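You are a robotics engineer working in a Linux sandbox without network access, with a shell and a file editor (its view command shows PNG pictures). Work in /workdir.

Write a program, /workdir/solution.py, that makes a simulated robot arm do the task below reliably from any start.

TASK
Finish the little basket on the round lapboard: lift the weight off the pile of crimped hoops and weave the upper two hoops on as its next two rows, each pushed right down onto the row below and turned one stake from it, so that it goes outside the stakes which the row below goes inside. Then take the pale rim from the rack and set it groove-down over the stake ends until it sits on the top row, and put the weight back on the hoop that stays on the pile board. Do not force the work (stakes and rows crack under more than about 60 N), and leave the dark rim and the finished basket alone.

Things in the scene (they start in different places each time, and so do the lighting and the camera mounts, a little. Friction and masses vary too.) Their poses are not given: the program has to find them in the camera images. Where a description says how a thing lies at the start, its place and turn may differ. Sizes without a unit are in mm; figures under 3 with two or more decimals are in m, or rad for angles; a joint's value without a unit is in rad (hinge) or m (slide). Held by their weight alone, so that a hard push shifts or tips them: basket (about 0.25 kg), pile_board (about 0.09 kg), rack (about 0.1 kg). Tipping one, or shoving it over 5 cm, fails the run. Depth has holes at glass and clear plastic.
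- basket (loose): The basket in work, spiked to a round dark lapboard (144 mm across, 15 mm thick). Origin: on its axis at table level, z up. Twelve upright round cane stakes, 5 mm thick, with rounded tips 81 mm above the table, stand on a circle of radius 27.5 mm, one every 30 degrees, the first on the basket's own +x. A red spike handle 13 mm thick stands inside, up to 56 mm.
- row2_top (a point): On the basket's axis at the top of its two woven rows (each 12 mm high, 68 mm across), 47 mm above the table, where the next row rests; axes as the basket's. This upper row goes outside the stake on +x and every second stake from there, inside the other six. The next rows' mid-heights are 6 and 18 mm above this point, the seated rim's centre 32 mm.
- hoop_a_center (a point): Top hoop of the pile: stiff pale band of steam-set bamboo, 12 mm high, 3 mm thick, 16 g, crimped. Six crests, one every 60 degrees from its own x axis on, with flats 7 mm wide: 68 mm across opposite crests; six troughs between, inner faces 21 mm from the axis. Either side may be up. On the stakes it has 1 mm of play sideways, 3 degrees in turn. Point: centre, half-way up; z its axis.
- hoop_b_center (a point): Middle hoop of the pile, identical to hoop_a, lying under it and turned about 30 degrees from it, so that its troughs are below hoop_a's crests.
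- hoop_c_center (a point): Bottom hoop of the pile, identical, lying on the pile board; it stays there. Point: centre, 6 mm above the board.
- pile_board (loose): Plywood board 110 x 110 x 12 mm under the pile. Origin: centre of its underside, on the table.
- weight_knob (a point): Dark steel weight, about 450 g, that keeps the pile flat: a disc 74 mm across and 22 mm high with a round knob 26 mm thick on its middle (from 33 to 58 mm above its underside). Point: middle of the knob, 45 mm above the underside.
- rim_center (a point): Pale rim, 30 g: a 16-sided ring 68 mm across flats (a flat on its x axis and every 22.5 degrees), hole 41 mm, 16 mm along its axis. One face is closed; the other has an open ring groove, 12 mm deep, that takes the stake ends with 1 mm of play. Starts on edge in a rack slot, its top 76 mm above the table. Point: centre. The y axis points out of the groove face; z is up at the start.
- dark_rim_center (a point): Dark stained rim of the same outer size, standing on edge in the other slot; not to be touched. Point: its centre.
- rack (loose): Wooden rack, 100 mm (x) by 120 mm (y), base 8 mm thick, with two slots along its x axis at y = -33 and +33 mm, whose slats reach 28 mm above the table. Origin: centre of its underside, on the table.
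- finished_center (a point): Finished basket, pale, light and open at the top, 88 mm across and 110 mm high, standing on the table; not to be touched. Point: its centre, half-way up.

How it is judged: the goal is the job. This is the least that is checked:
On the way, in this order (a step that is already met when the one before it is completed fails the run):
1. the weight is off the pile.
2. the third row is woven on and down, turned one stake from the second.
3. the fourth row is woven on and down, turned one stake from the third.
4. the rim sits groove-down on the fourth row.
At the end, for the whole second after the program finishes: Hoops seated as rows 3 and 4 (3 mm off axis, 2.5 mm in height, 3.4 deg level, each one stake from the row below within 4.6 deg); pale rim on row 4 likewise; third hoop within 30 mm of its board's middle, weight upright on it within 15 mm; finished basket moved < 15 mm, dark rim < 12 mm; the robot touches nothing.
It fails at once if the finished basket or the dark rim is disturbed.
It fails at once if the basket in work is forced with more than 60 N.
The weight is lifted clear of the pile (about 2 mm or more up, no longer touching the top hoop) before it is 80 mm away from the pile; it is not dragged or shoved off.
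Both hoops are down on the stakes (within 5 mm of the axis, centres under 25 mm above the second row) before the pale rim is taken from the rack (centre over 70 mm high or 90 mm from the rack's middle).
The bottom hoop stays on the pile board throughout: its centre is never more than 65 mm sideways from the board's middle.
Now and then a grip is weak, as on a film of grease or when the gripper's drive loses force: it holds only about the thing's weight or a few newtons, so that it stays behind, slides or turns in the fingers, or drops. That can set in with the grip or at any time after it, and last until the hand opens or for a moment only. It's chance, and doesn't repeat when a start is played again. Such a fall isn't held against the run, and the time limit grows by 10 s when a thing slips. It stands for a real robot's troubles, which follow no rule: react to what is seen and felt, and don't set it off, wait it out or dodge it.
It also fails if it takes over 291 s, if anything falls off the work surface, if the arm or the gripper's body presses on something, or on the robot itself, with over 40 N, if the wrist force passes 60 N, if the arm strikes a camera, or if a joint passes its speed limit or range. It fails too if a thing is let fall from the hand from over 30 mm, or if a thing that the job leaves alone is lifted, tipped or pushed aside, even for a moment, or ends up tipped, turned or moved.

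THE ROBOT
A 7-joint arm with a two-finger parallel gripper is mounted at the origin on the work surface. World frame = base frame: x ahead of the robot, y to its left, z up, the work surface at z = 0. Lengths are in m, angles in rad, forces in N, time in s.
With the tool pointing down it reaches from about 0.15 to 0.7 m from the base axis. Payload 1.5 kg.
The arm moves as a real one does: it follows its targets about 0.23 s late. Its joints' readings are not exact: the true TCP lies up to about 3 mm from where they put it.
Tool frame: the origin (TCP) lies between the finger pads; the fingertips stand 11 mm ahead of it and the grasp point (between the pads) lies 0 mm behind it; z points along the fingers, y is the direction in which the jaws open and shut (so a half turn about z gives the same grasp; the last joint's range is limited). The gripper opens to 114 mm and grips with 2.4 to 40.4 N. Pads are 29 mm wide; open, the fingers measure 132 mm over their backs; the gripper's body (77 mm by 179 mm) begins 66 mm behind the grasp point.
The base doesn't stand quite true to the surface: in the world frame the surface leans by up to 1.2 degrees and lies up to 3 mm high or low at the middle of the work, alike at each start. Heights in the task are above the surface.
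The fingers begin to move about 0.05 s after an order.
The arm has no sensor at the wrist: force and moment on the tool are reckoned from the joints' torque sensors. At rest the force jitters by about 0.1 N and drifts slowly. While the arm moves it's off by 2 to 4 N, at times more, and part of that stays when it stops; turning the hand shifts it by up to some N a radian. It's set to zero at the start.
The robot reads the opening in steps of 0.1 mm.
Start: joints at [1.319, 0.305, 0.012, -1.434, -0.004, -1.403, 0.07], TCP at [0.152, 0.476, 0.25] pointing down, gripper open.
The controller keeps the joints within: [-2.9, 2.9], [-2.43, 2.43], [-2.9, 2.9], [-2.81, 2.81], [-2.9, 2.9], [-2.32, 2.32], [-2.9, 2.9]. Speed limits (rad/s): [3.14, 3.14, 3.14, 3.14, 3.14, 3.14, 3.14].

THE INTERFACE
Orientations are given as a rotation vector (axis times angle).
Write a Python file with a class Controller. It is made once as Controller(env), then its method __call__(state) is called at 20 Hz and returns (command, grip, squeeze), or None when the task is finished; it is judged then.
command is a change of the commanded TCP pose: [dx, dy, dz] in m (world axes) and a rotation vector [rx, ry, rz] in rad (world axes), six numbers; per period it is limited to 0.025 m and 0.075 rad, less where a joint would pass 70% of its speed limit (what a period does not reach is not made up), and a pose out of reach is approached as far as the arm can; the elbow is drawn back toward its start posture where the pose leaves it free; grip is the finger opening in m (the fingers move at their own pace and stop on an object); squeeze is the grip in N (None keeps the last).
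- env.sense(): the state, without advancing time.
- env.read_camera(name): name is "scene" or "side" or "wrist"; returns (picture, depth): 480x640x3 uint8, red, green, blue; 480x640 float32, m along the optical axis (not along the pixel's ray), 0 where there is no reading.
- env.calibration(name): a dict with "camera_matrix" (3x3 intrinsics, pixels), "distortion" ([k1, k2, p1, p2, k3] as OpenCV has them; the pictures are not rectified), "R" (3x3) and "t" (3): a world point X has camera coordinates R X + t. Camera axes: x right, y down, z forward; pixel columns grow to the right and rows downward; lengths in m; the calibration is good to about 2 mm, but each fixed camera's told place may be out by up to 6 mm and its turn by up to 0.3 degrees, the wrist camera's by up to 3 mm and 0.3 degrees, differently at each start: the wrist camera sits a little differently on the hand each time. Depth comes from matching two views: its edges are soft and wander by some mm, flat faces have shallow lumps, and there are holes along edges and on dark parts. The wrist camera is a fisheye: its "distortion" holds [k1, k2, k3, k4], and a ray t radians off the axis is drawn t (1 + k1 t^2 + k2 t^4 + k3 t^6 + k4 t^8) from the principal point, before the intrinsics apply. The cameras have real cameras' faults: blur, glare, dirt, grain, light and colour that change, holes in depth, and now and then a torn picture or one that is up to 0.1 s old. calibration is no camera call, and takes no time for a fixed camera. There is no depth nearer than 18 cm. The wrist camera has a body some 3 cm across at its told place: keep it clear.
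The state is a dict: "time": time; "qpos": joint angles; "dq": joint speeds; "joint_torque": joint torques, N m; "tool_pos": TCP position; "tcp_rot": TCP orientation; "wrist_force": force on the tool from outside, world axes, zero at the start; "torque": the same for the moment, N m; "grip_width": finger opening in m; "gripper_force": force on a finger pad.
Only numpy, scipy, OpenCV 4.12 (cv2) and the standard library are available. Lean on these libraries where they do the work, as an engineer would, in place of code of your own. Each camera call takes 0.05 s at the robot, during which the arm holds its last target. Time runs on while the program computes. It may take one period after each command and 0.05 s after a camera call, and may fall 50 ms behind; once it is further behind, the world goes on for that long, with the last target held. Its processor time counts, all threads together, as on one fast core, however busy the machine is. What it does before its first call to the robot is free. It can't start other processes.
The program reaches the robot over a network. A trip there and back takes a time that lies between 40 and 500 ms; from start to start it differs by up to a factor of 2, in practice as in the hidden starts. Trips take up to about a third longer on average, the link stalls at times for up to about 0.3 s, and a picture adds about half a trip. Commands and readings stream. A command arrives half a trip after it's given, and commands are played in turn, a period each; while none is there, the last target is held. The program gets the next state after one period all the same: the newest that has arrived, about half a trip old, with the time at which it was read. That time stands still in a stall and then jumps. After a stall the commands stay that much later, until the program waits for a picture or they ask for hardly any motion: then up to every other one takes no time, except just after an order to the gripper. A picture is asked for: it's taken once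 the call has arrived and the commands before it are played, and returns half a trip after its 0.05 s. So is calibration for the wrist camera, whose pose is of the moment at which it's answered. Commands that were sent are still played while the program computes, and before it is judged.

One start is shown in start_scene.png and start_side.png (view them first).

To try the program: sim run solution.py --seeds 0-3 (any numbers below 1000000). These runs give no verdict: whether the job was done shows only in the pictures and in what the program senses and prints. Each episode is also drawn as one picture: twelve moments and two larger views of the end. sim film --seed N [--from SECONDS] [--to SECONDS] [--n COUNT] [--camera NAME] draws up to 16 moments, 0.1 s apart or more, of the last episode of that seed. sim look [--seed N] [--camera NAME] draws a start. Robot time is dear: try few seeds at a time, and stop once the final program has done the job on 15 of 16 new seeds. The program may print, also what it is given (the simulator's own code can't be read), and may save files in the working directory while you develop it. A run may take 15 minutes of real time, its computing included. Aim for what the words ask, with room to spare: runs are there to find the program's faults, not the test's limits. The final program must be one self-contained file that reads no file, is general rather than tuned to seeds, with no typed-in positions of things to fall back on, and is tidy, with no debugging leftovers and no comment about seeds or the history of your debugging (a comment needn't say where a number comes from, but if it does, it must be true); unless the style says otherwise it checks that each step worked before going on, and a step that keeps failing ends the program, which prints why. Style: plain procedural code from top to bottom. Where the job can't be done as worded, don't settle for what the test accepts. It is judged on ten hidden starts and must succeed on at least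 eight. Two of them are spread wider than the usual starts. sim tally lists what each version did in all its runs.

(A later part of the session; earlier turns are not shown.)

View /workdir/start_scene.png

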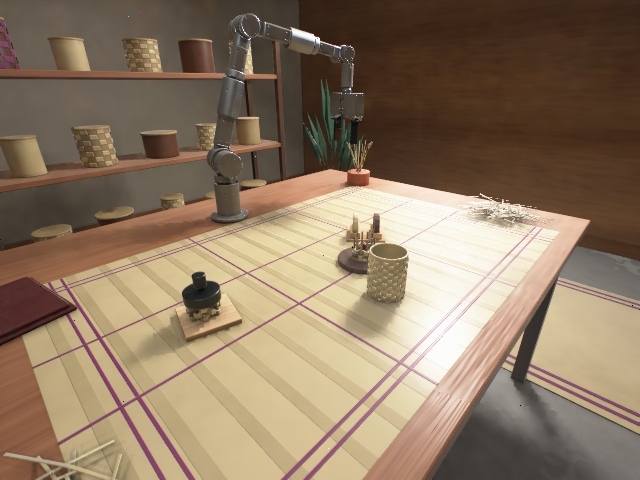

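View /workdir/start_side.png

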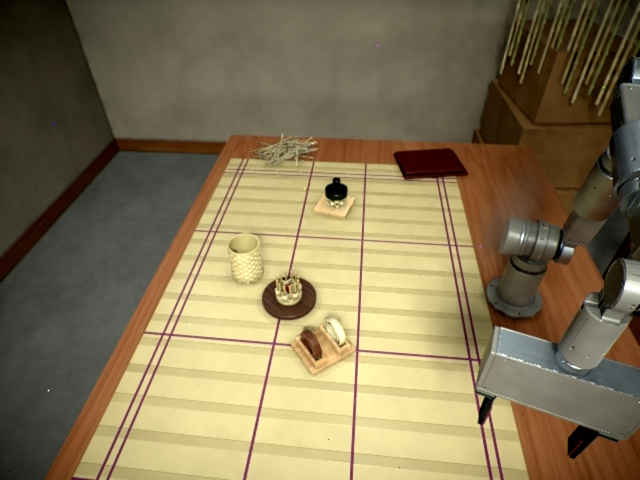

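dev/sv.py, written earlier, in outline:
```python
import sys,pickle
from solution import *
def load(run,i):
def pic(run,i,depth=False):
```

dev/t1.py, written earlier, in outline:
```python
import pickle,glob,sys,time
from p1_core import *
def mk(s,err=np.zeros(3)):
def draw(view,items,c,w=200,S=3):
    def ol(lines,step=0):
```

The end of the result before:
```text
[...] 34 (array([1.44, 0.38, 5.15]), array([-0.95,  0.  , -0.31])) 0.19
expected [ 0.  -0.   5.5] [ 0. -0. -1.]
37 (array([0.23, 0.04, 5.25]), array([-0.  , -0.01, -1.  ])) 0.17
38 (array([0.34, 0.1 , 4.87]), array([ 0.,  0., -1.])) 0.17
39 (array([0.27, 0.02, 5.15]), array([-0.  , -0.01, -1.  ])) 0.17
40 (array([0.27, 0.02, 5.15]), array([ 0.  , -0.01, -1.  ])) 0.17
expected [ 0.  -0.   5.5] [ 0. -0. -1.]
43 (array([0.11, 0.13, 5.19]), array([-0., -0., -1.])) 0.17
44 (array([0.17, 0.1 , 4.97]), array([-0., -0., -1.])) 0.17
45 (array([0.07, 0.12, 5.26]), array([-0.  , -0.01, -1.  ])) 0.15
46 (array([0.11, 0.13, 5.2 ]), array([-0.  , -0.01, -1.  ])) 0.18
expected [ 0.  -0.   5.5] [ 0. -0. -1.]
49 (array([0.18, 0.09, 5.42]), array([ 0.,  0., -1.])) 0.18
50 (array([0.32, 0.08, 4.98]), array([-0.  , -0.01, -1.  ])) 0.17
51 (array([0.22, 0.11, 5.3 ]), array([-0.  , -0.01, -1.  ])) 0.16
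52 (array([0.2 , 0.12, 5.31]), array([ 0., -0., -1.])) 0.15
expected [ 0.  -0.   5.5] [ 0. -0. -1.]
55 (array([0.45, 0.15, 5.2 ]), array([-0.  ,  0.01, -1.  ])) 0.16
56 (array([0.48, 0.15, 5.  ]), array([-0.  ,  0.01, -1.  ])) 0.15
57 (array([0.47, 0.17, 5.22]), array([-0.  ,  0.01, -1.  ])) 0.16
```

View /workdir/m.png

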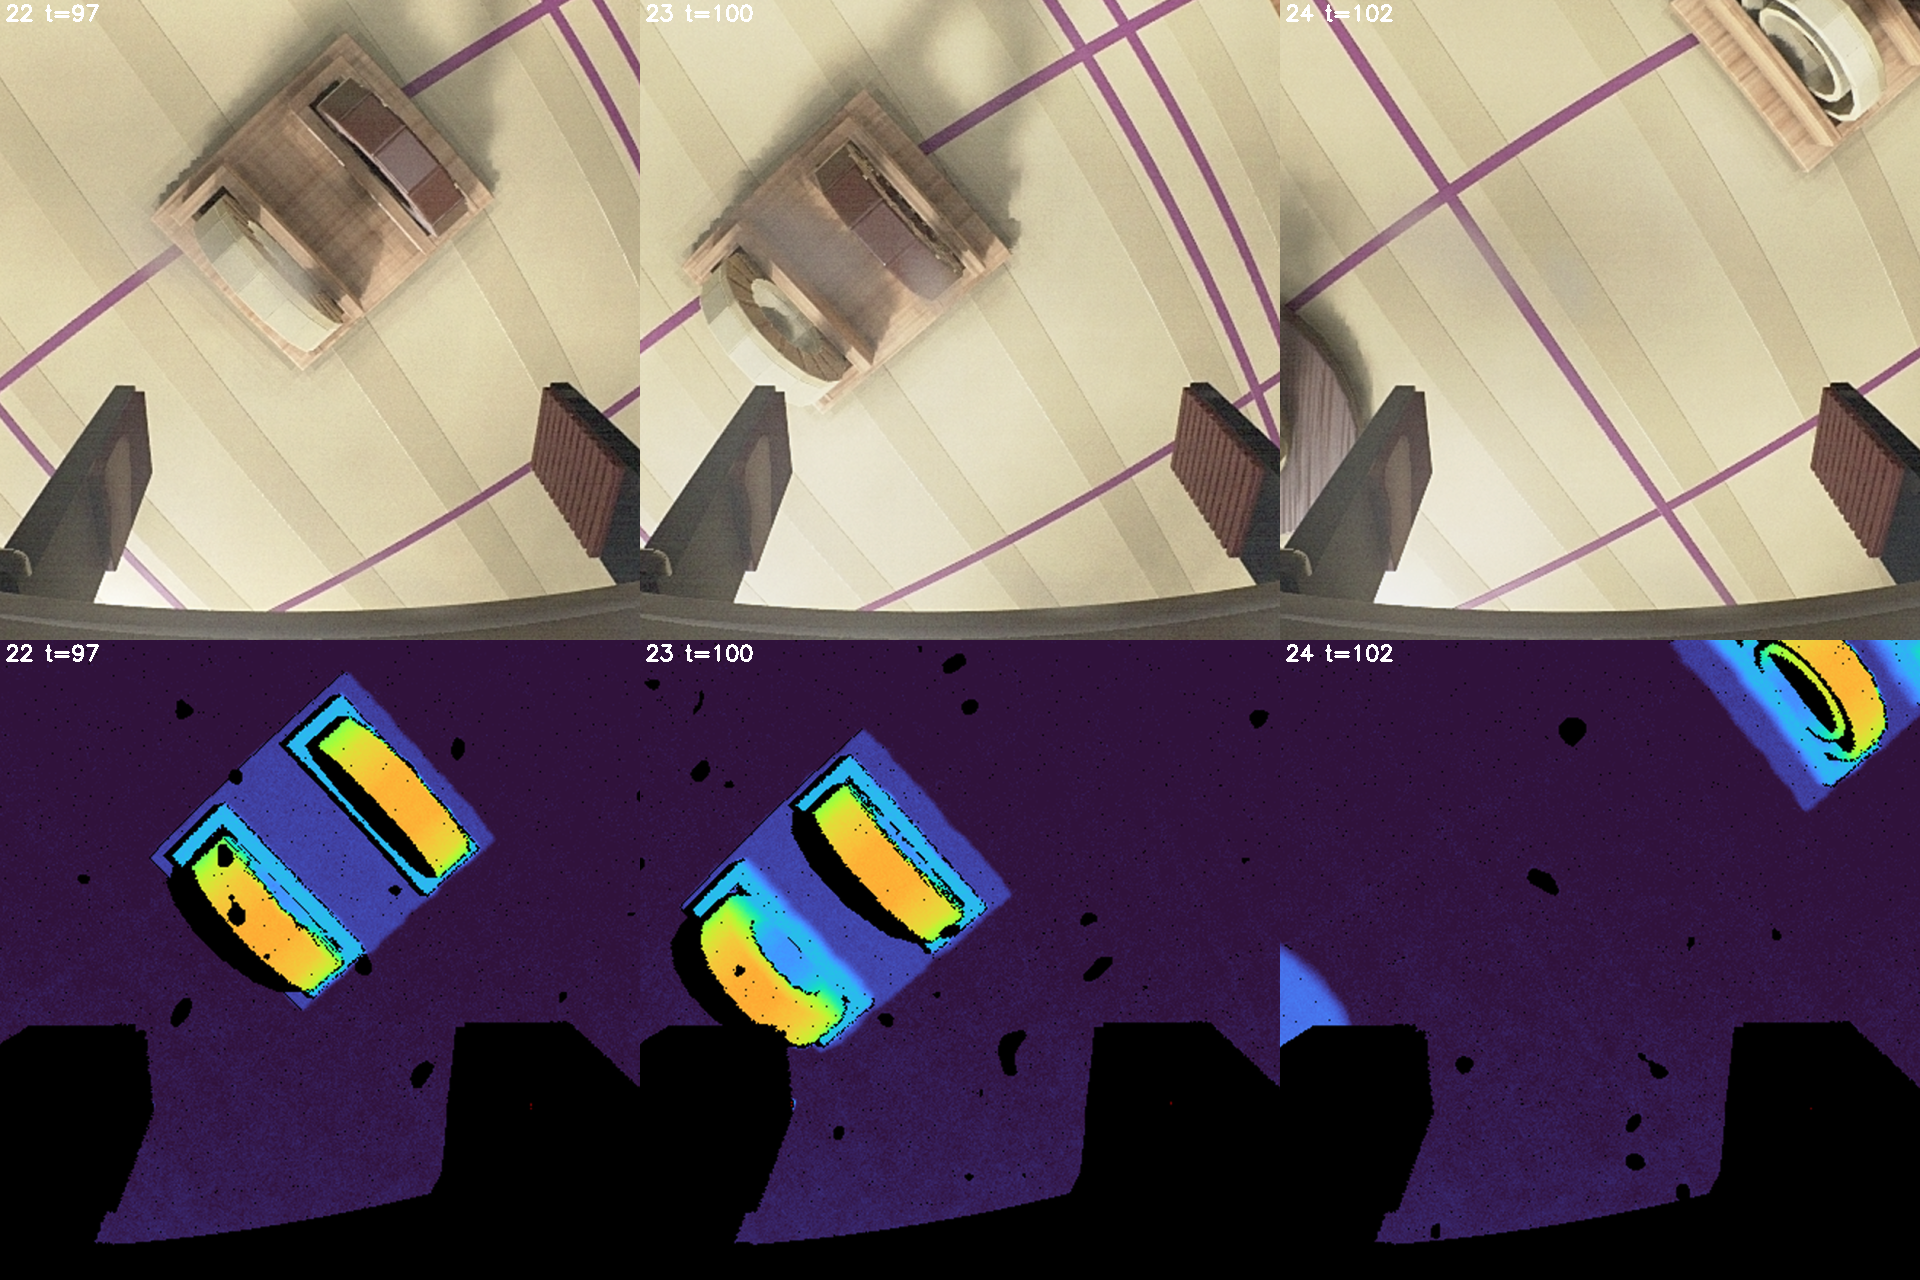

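```bash
cd /workdir; cat > dev/t7.py <<'E'
from sv import *
import glob
from t1 import mk
def cues(v,rim):
    L=transform(inv(rim),v.camera[:3,3]); side=np.sign(L[2]); ang=np.arcsin(abs(L[2])/norm(L))/DEG
    ring=transform(rim,np.vstack([polygon(r,64,8*side) for r in (26,27.3,28.6)])*MM); ring=ring[ring[:,2]>=np.median(ring[:,2])]
    u,w=np.clip(np.round(project(v,ring)),0,(639,479)).astype(int).T
    d=v.depth[w,u]; P=transform(inv(rim)@v.camera,R[w,u]*d[:,None])/MM; behind=8-P[:,2]*side
    def pcs(rs):
        p=outline([polygon(r,16,8*side) for r in rs]); return p[transform(rim,p.mean(1))[:,2]>rim[2,3]+.005]
    g=[np.outer(np.arange(-1.5,1.6,.3)*MM,a) for a in rim[:3,:3].T]
    s0,P0=best_shift(v,rim,pcs((20.5,23.5,31,34)),*g); s1=best_shift(v,rim,pcs((23.5,31)),*g)[0]
    return f'ang {ang:.0f} old {closed_share(v,None,rim)[0]:.2f} valid {np.mean(d>0):.2f} on {np.mean((d>0)&(behind<1.5)):.2f} medbehind {np.median(behind[d>0]) if (d>0).any() else 0:.1f} edge4 {s0:.2f} edge2 {s1:.2f} px {project(v,rim[None,:3,3])[0].round()}'
V=[]
for run,ids in (('1994848',(29,30,33,34,35)),('2004817',(24,25,27)),('1986471',(23,24))):
    for i in ids:
        v,d=load(run,i); V.append((f'{run} {i}',v,d['things']['rack']))
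import sv; R=sv._r[0]
for sd in (1,5):
    log,sh,o,pl=pickle.load(open(f'data/e3_{sd}.pkl','rb')); err,_=mount_error(*mk(sh['weight'])); up=np.r_[-pl[:2],1]
    for k in ('rack0','rack1'):
        v,w=mk(sh[k],err); ref=frame_from_axes([o['rack'][1],o['rack'][2],pl@[o['rack'][1],o['rack'][2],1]],up,[np.cos(o['rack'][3]),np.sin(o['rack'][3]),0])
        p=points_near(v.points[(v.points-ref[:3,3])@up>.004],ref[:3,3]+.03*up,.09,2500); V.append((f'e3 {sd} {k}',v,fit_surface(p,loaded_rack_shape,ref,[.01]*3+[0,0,.3],(4,2,.7))[0]))
for tag,v,rack in V:
    for y in (-.033,.033):
        rim=rack@frame_from_axes((0,y,.042),Y,X); p=points_near(v.points[v.points[:,2]>rim[2,3]-.008],rim[:3,3],.04)
        if len(p)<200: continue
        c=sample(v.picture,project(v,p)).astype(float); rim=fit_surface(p,solid_rim_shape,rim,[.005]*3+[.05]*3)[0]
        print(tag,'pale %3.0f'%np.median(c[:,1]**2/(c[:,0]+5)),cues(v,rim))
E
python3 dev/t7.py
```

```text
1994848 29 pale  84 ang 28 old 0.16 valid 0.48 on 0.10 medbehind 2.3 edge4 0.73 edge2 0.77 px [511. 220.]
1994848 29 pale  33 ang 15 old 0.99 valid 0.99 on 0.99 medbehind -0.0 edge4 0.58 edge2 0.55 px [415. 194.]
1994848 30 pale  88 ang 20 old 0.99 valid 1.00 on 0.99 medbehind -0.0 edge4 0.50 edge2 0.46 px [161. 137.]
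1994848 30 pale  32 ang 33 old 0.85 valid 0.85 on 0.84 medbehind 0.1 edge4 0.44 edge2 0.39 px [ 72. 121.]
1994848 33 pale  89 ang 28 old 0.20 valid 0.52 on 0.13 medbehind 2.4 edge4 0.74 edge2 0.78 px [511. 222.]
1994848 33 pale  35 ang 15 old 0.99 valid 0.99 on 0.99 medbehind -0.0 edge4 0.58 edge2 0.54 px [415. 196.]
1994848 34 pale  88 ang 20 old 0.99 valid 0.99 on 0.99 medbehind -0.1 edge4 0.51 edge2 0.45 px [161. 137.]
1994848 34 pale  37 ang 34 old 1.00 valid 1.00 on 1.00 medbehind 0.0 edge4 0.44 edge2 0.41 px [ 72. 121.]
1994848 35 pale  59 ang 66 old 1.00 valid 1.00 on 0.99 medbehind 0.1 edge4 0.43 edge2 0.32 px [344. 271.]
1994848 35 pale  24 ang 71 old 0.48 valid 0.81 on 0.79 medbehind -0.4 edge4 0.48 edge2 0.40 px [338. 311.]
2004817 24 pale 124 ang 32 old 0.17 valid 0.63 on 0.07 medbehind 2.8 edge4 0.71 edge2 0.77 px [407. 336.]
2004817 25 pale  95 ang 19 old 0.51 valid 0.94 on 0.74 medbehind 0.1 edge4 0.35 edge2 0.31 px [283.   0.]
2004817 25 pale  49 ang 3 old 0.07 valid 0.50 on 0.50 medbehind -0.3 edge4 0.69 edge2 0.69 px [326. 103.]
2004817 27 pale 134 ang 4 old 0.06 valid 0.30 on 0.30 medbehind -0.1 edge4 0.77 edge2 0.78 px [349. 281.]
2004817 27 pale  47 ang 21 old 1.00 valid 1.00 on 1.00 medbehind -0.0 edge4 0.48 edge2 0.40 px [351. 399.]
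1986471 23 pale  55 ang 8 old 0.36 valid 1.00 on 0.99 medbehind 0.6 edge4 0.56 edge2 0.61 px [295. 182.]
1986471 23 pale 130 ang 22 old 0.99 valid 0.99 on 0.99 medbehind -0.0 edge4 0.53 edge2 0.50 px [218. 244.]
1986471 24 pale  40 ang 36 old 0.53 valid 0.85 on 0.64 medbehind 0.2 edge4 0.35 edge2 0.31 px [543.   7.]
1986471 24 pale 147 ang 23 old 0.15 valid 0.30 on 0.14 medbehind 1.6 edge4 0.69 edge2 0.76 px [479.  59.]
e3 1 rack0 pale  66 ang 30 old 0.10 valid 0.81 on 0.05 medbehind 3.3 edge4 0.72 edge2 0.78 px [342. 336.]
e3 1 rack0 pale  27 ang 17 old 0.98 valid 0.99 on 0.99 medbehind 0.0 edge4 0.57 edge2 0.52 px [346. 233.]
e3 1 rack1 pale  71 ang 19 old 1.00 valid 1.00 on 1.00 medbehind -0.0 edge4 0.49 edge2 0.43 px [342. 257.]
e3 1 rack1 pale  30 ang 32 old 1.00 valid 1.00 on 1.00 medbehind -0.1 edge4 0.43 edge2 0.38 px [339. 357.]
e3 5 rack0 pale  22 ang 32 old 0.99 valid 0.99 on 0.99 medbehind -0.0 edge4 0.47 edge2 0.41 px [342. 351.]
e3 5 rack0 pale  80 ang 18 old 0.99 valid 1.00 on 1.00 medbehind -0.1 edge4 0.55 edge2 0.50 px [348. 251.]
e3 5 rack1 pale  19 ang 15 old 1.00 valid 1.00 on 1.00 medbehind -0.0 edge4 0.56 edge2 0.51 px [353. 229.]
e3 5 rack1 pale  75 ang 30 old 0.14 valid 0.79 on 0.07 medbehind 3.0 edge4 0.73 edge2 0.79 px [346. 332.]
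```

```bash
cd /workdir; cat > dev/t8.py <<'E'
from sv import *
v,d=load('1986471',23)
for k,p in d['things'].items(): print(k,p[:3,3]/MM,p[:3,2],p[:3,0])
rack=d['things']['rack']; print(inv(rack)@d['things']['rim'],inv(rack)@d['things']['dark rim'],sep='\n')
v,d2=load('1986471',22)
for y in (-.033,.033):
    rim=rack@frame_from_axes((0,y,.042),Y,X); p=points_near(v.points[v.points[:,2]>rim[2,3]-.008],rim[:3,3],.04)
    c=sample(v.picture,project(v,p)).astype(float); print(y,len(p),np.median(c,0))
E
python3 dev/t8.py
```

```text
finished [702.5   32.5    3.88] [-0.01 -0.01  1.  ] [ 1.   -0.    0.01]
pile [407.31 373.11   1.1 ] [-0.01 -0.01  1.  ] [ 1.   -0.    0.01]
rack [ 576.97 -397.88    1.79] [-0.01 -0.01  1.  ] [0.99 0.15 0.01]
basket [567.91 -32.7   -2.64] [-0.01 -0.01  1.  ] [0.96 0.27 0.01]
board [402.46 369.47   0.65] [-0.01 -0.01  1.  ] [0.95 0.32 0.01]
weight [486.39 262.71  44.87] [ 0.01 -0.01  1.  ] [ 0.87 -0.5  -0.01]
dark rim [ 581.45 -432.26   49.24] [-0.16  0.99 -0.01] [0.98 0.16 0.13]
rim [ 572.41 -365.7    50.26] [-0.14  0.99  0.02] [0.99 0.14 0.03]
[[ 1.    0.02  0.01  0.  ]
 [-0.01  0.01  1.    0.03]
 [ 0.02 -1.    0.01  0.05]
 [ 0.    0.    0.    1.  ]]
[[ 0.99  0.12 -0.01 -0.  ]
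 [ 0.01 -0.01  1.   -0.03]
 [ 0.12 -0.99 -0.01  0.05]
 [ 0.    0.    0.    1.  ]]
-0.033 1500 [79.5 59.  50. ]
0.033 1500 [143. 136. 116.]
```

```bash
cd /workdir; cat >> dev/t8.py <<'E'
for i in (22,23):
  v,d2=load('1986471',i); print(d2['plane'],d2['plane']@[*rack[:2,3],1]*1e3)
  L=transform(inv(rack),points_near(v.points,rack[:3,3],.1,99999))/MM; h,e=np.histogram(L[:,2],np.arange(-10,90,2)); print(dict(zip(e.tolist(),h.tolist())))
  for y in (-.033,.033):
    rim=rack@frame_from_axes((0,y,.042),Y,X); p=points_near(v.points[v.points[:,2]>rim[2,3]-.008],rim[:3,3],.04)
    for fr in (.003,.005): r,n=fit_surface(p,solid_rim_shape,rim,[fr]*3+[.05]*3); print((inv(rack)@r)[:3,3]/MM,n)
E
python3 dev/t8.py | tail -12
```

```text
[ 0.01  0.01 -0.01] -5.460566436068342
{-10: 7984, -8: 22408, -6: 2360, -4: 376, -2: 4674, 0: 4750, 2: 175, 4: 83, 6: 58, 8: 46, 10: 33, 12: 117, 14: 177, 16: 213, 18: 1660, 20: 1238, 22: 79, 24: 52, 26: 32, 28: 48, 30: 39, 32: 28, 34: 26, 36: 29, 38: 35, 40: 53, 42: 101, 44: 141, 46: 143, 48: 166, 50: 172, 52: 200, 54: 257, 56: 293, 58: 454, 60: 603, 62: 775, 64: 950, 66: 1655, 68: 873, 70: 2, 72: 0, 74: 0, 76: 0, 78: 0, 80: 0, 82: 0, 84: 0, 86: 0}
[  0.   -33.84  47.8 ] 682.5119729058384
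[  0.02 -33.82  47.81] 682.4248886169615
[ 0.61 32.96 48.18] 746.5982975262
[ 0.65 32.96 48.19] 746.7691679810514
[ 0.01  0.01 -0.01] -6.128027805481804
{-10: 10821, -8: 15902, -6: 1269, -4: 466, -2: 4619, 0: 2639, 2: 217, 4: 170, 6: 136, 8: 136, 10: 151, 12: 430, 14: 572, 16: 564, 18: 2386, 20: 970, 22: 142, 24: 95, 26: 94, 28: 75, 30: 79, 32: 65, 34: 55, 36: 65, 38: 65, 40: 75, 42: 117, 44: 161, 46: 194, 48: 213, 50: 225, 52: 277, 54: 356, 56: 365, 58: 594, 60: 628, 62: 745, 64: 811, 66: 1747, 68: 543, 70: 0, 72: 0, 74: 0, 76: 0, 78: 0, 80: 0, 82: 0, 84: 0, 86: 0}
[ -0.38 -32.45  47.52] 720.7558691174961
[ -0.38 -32.45  47.52] 720.932286293006
[ 2.06 33.02 33.93] 1329.2640203876572
[ 2.05 33.02 33.93] 1329.2351262768107
```

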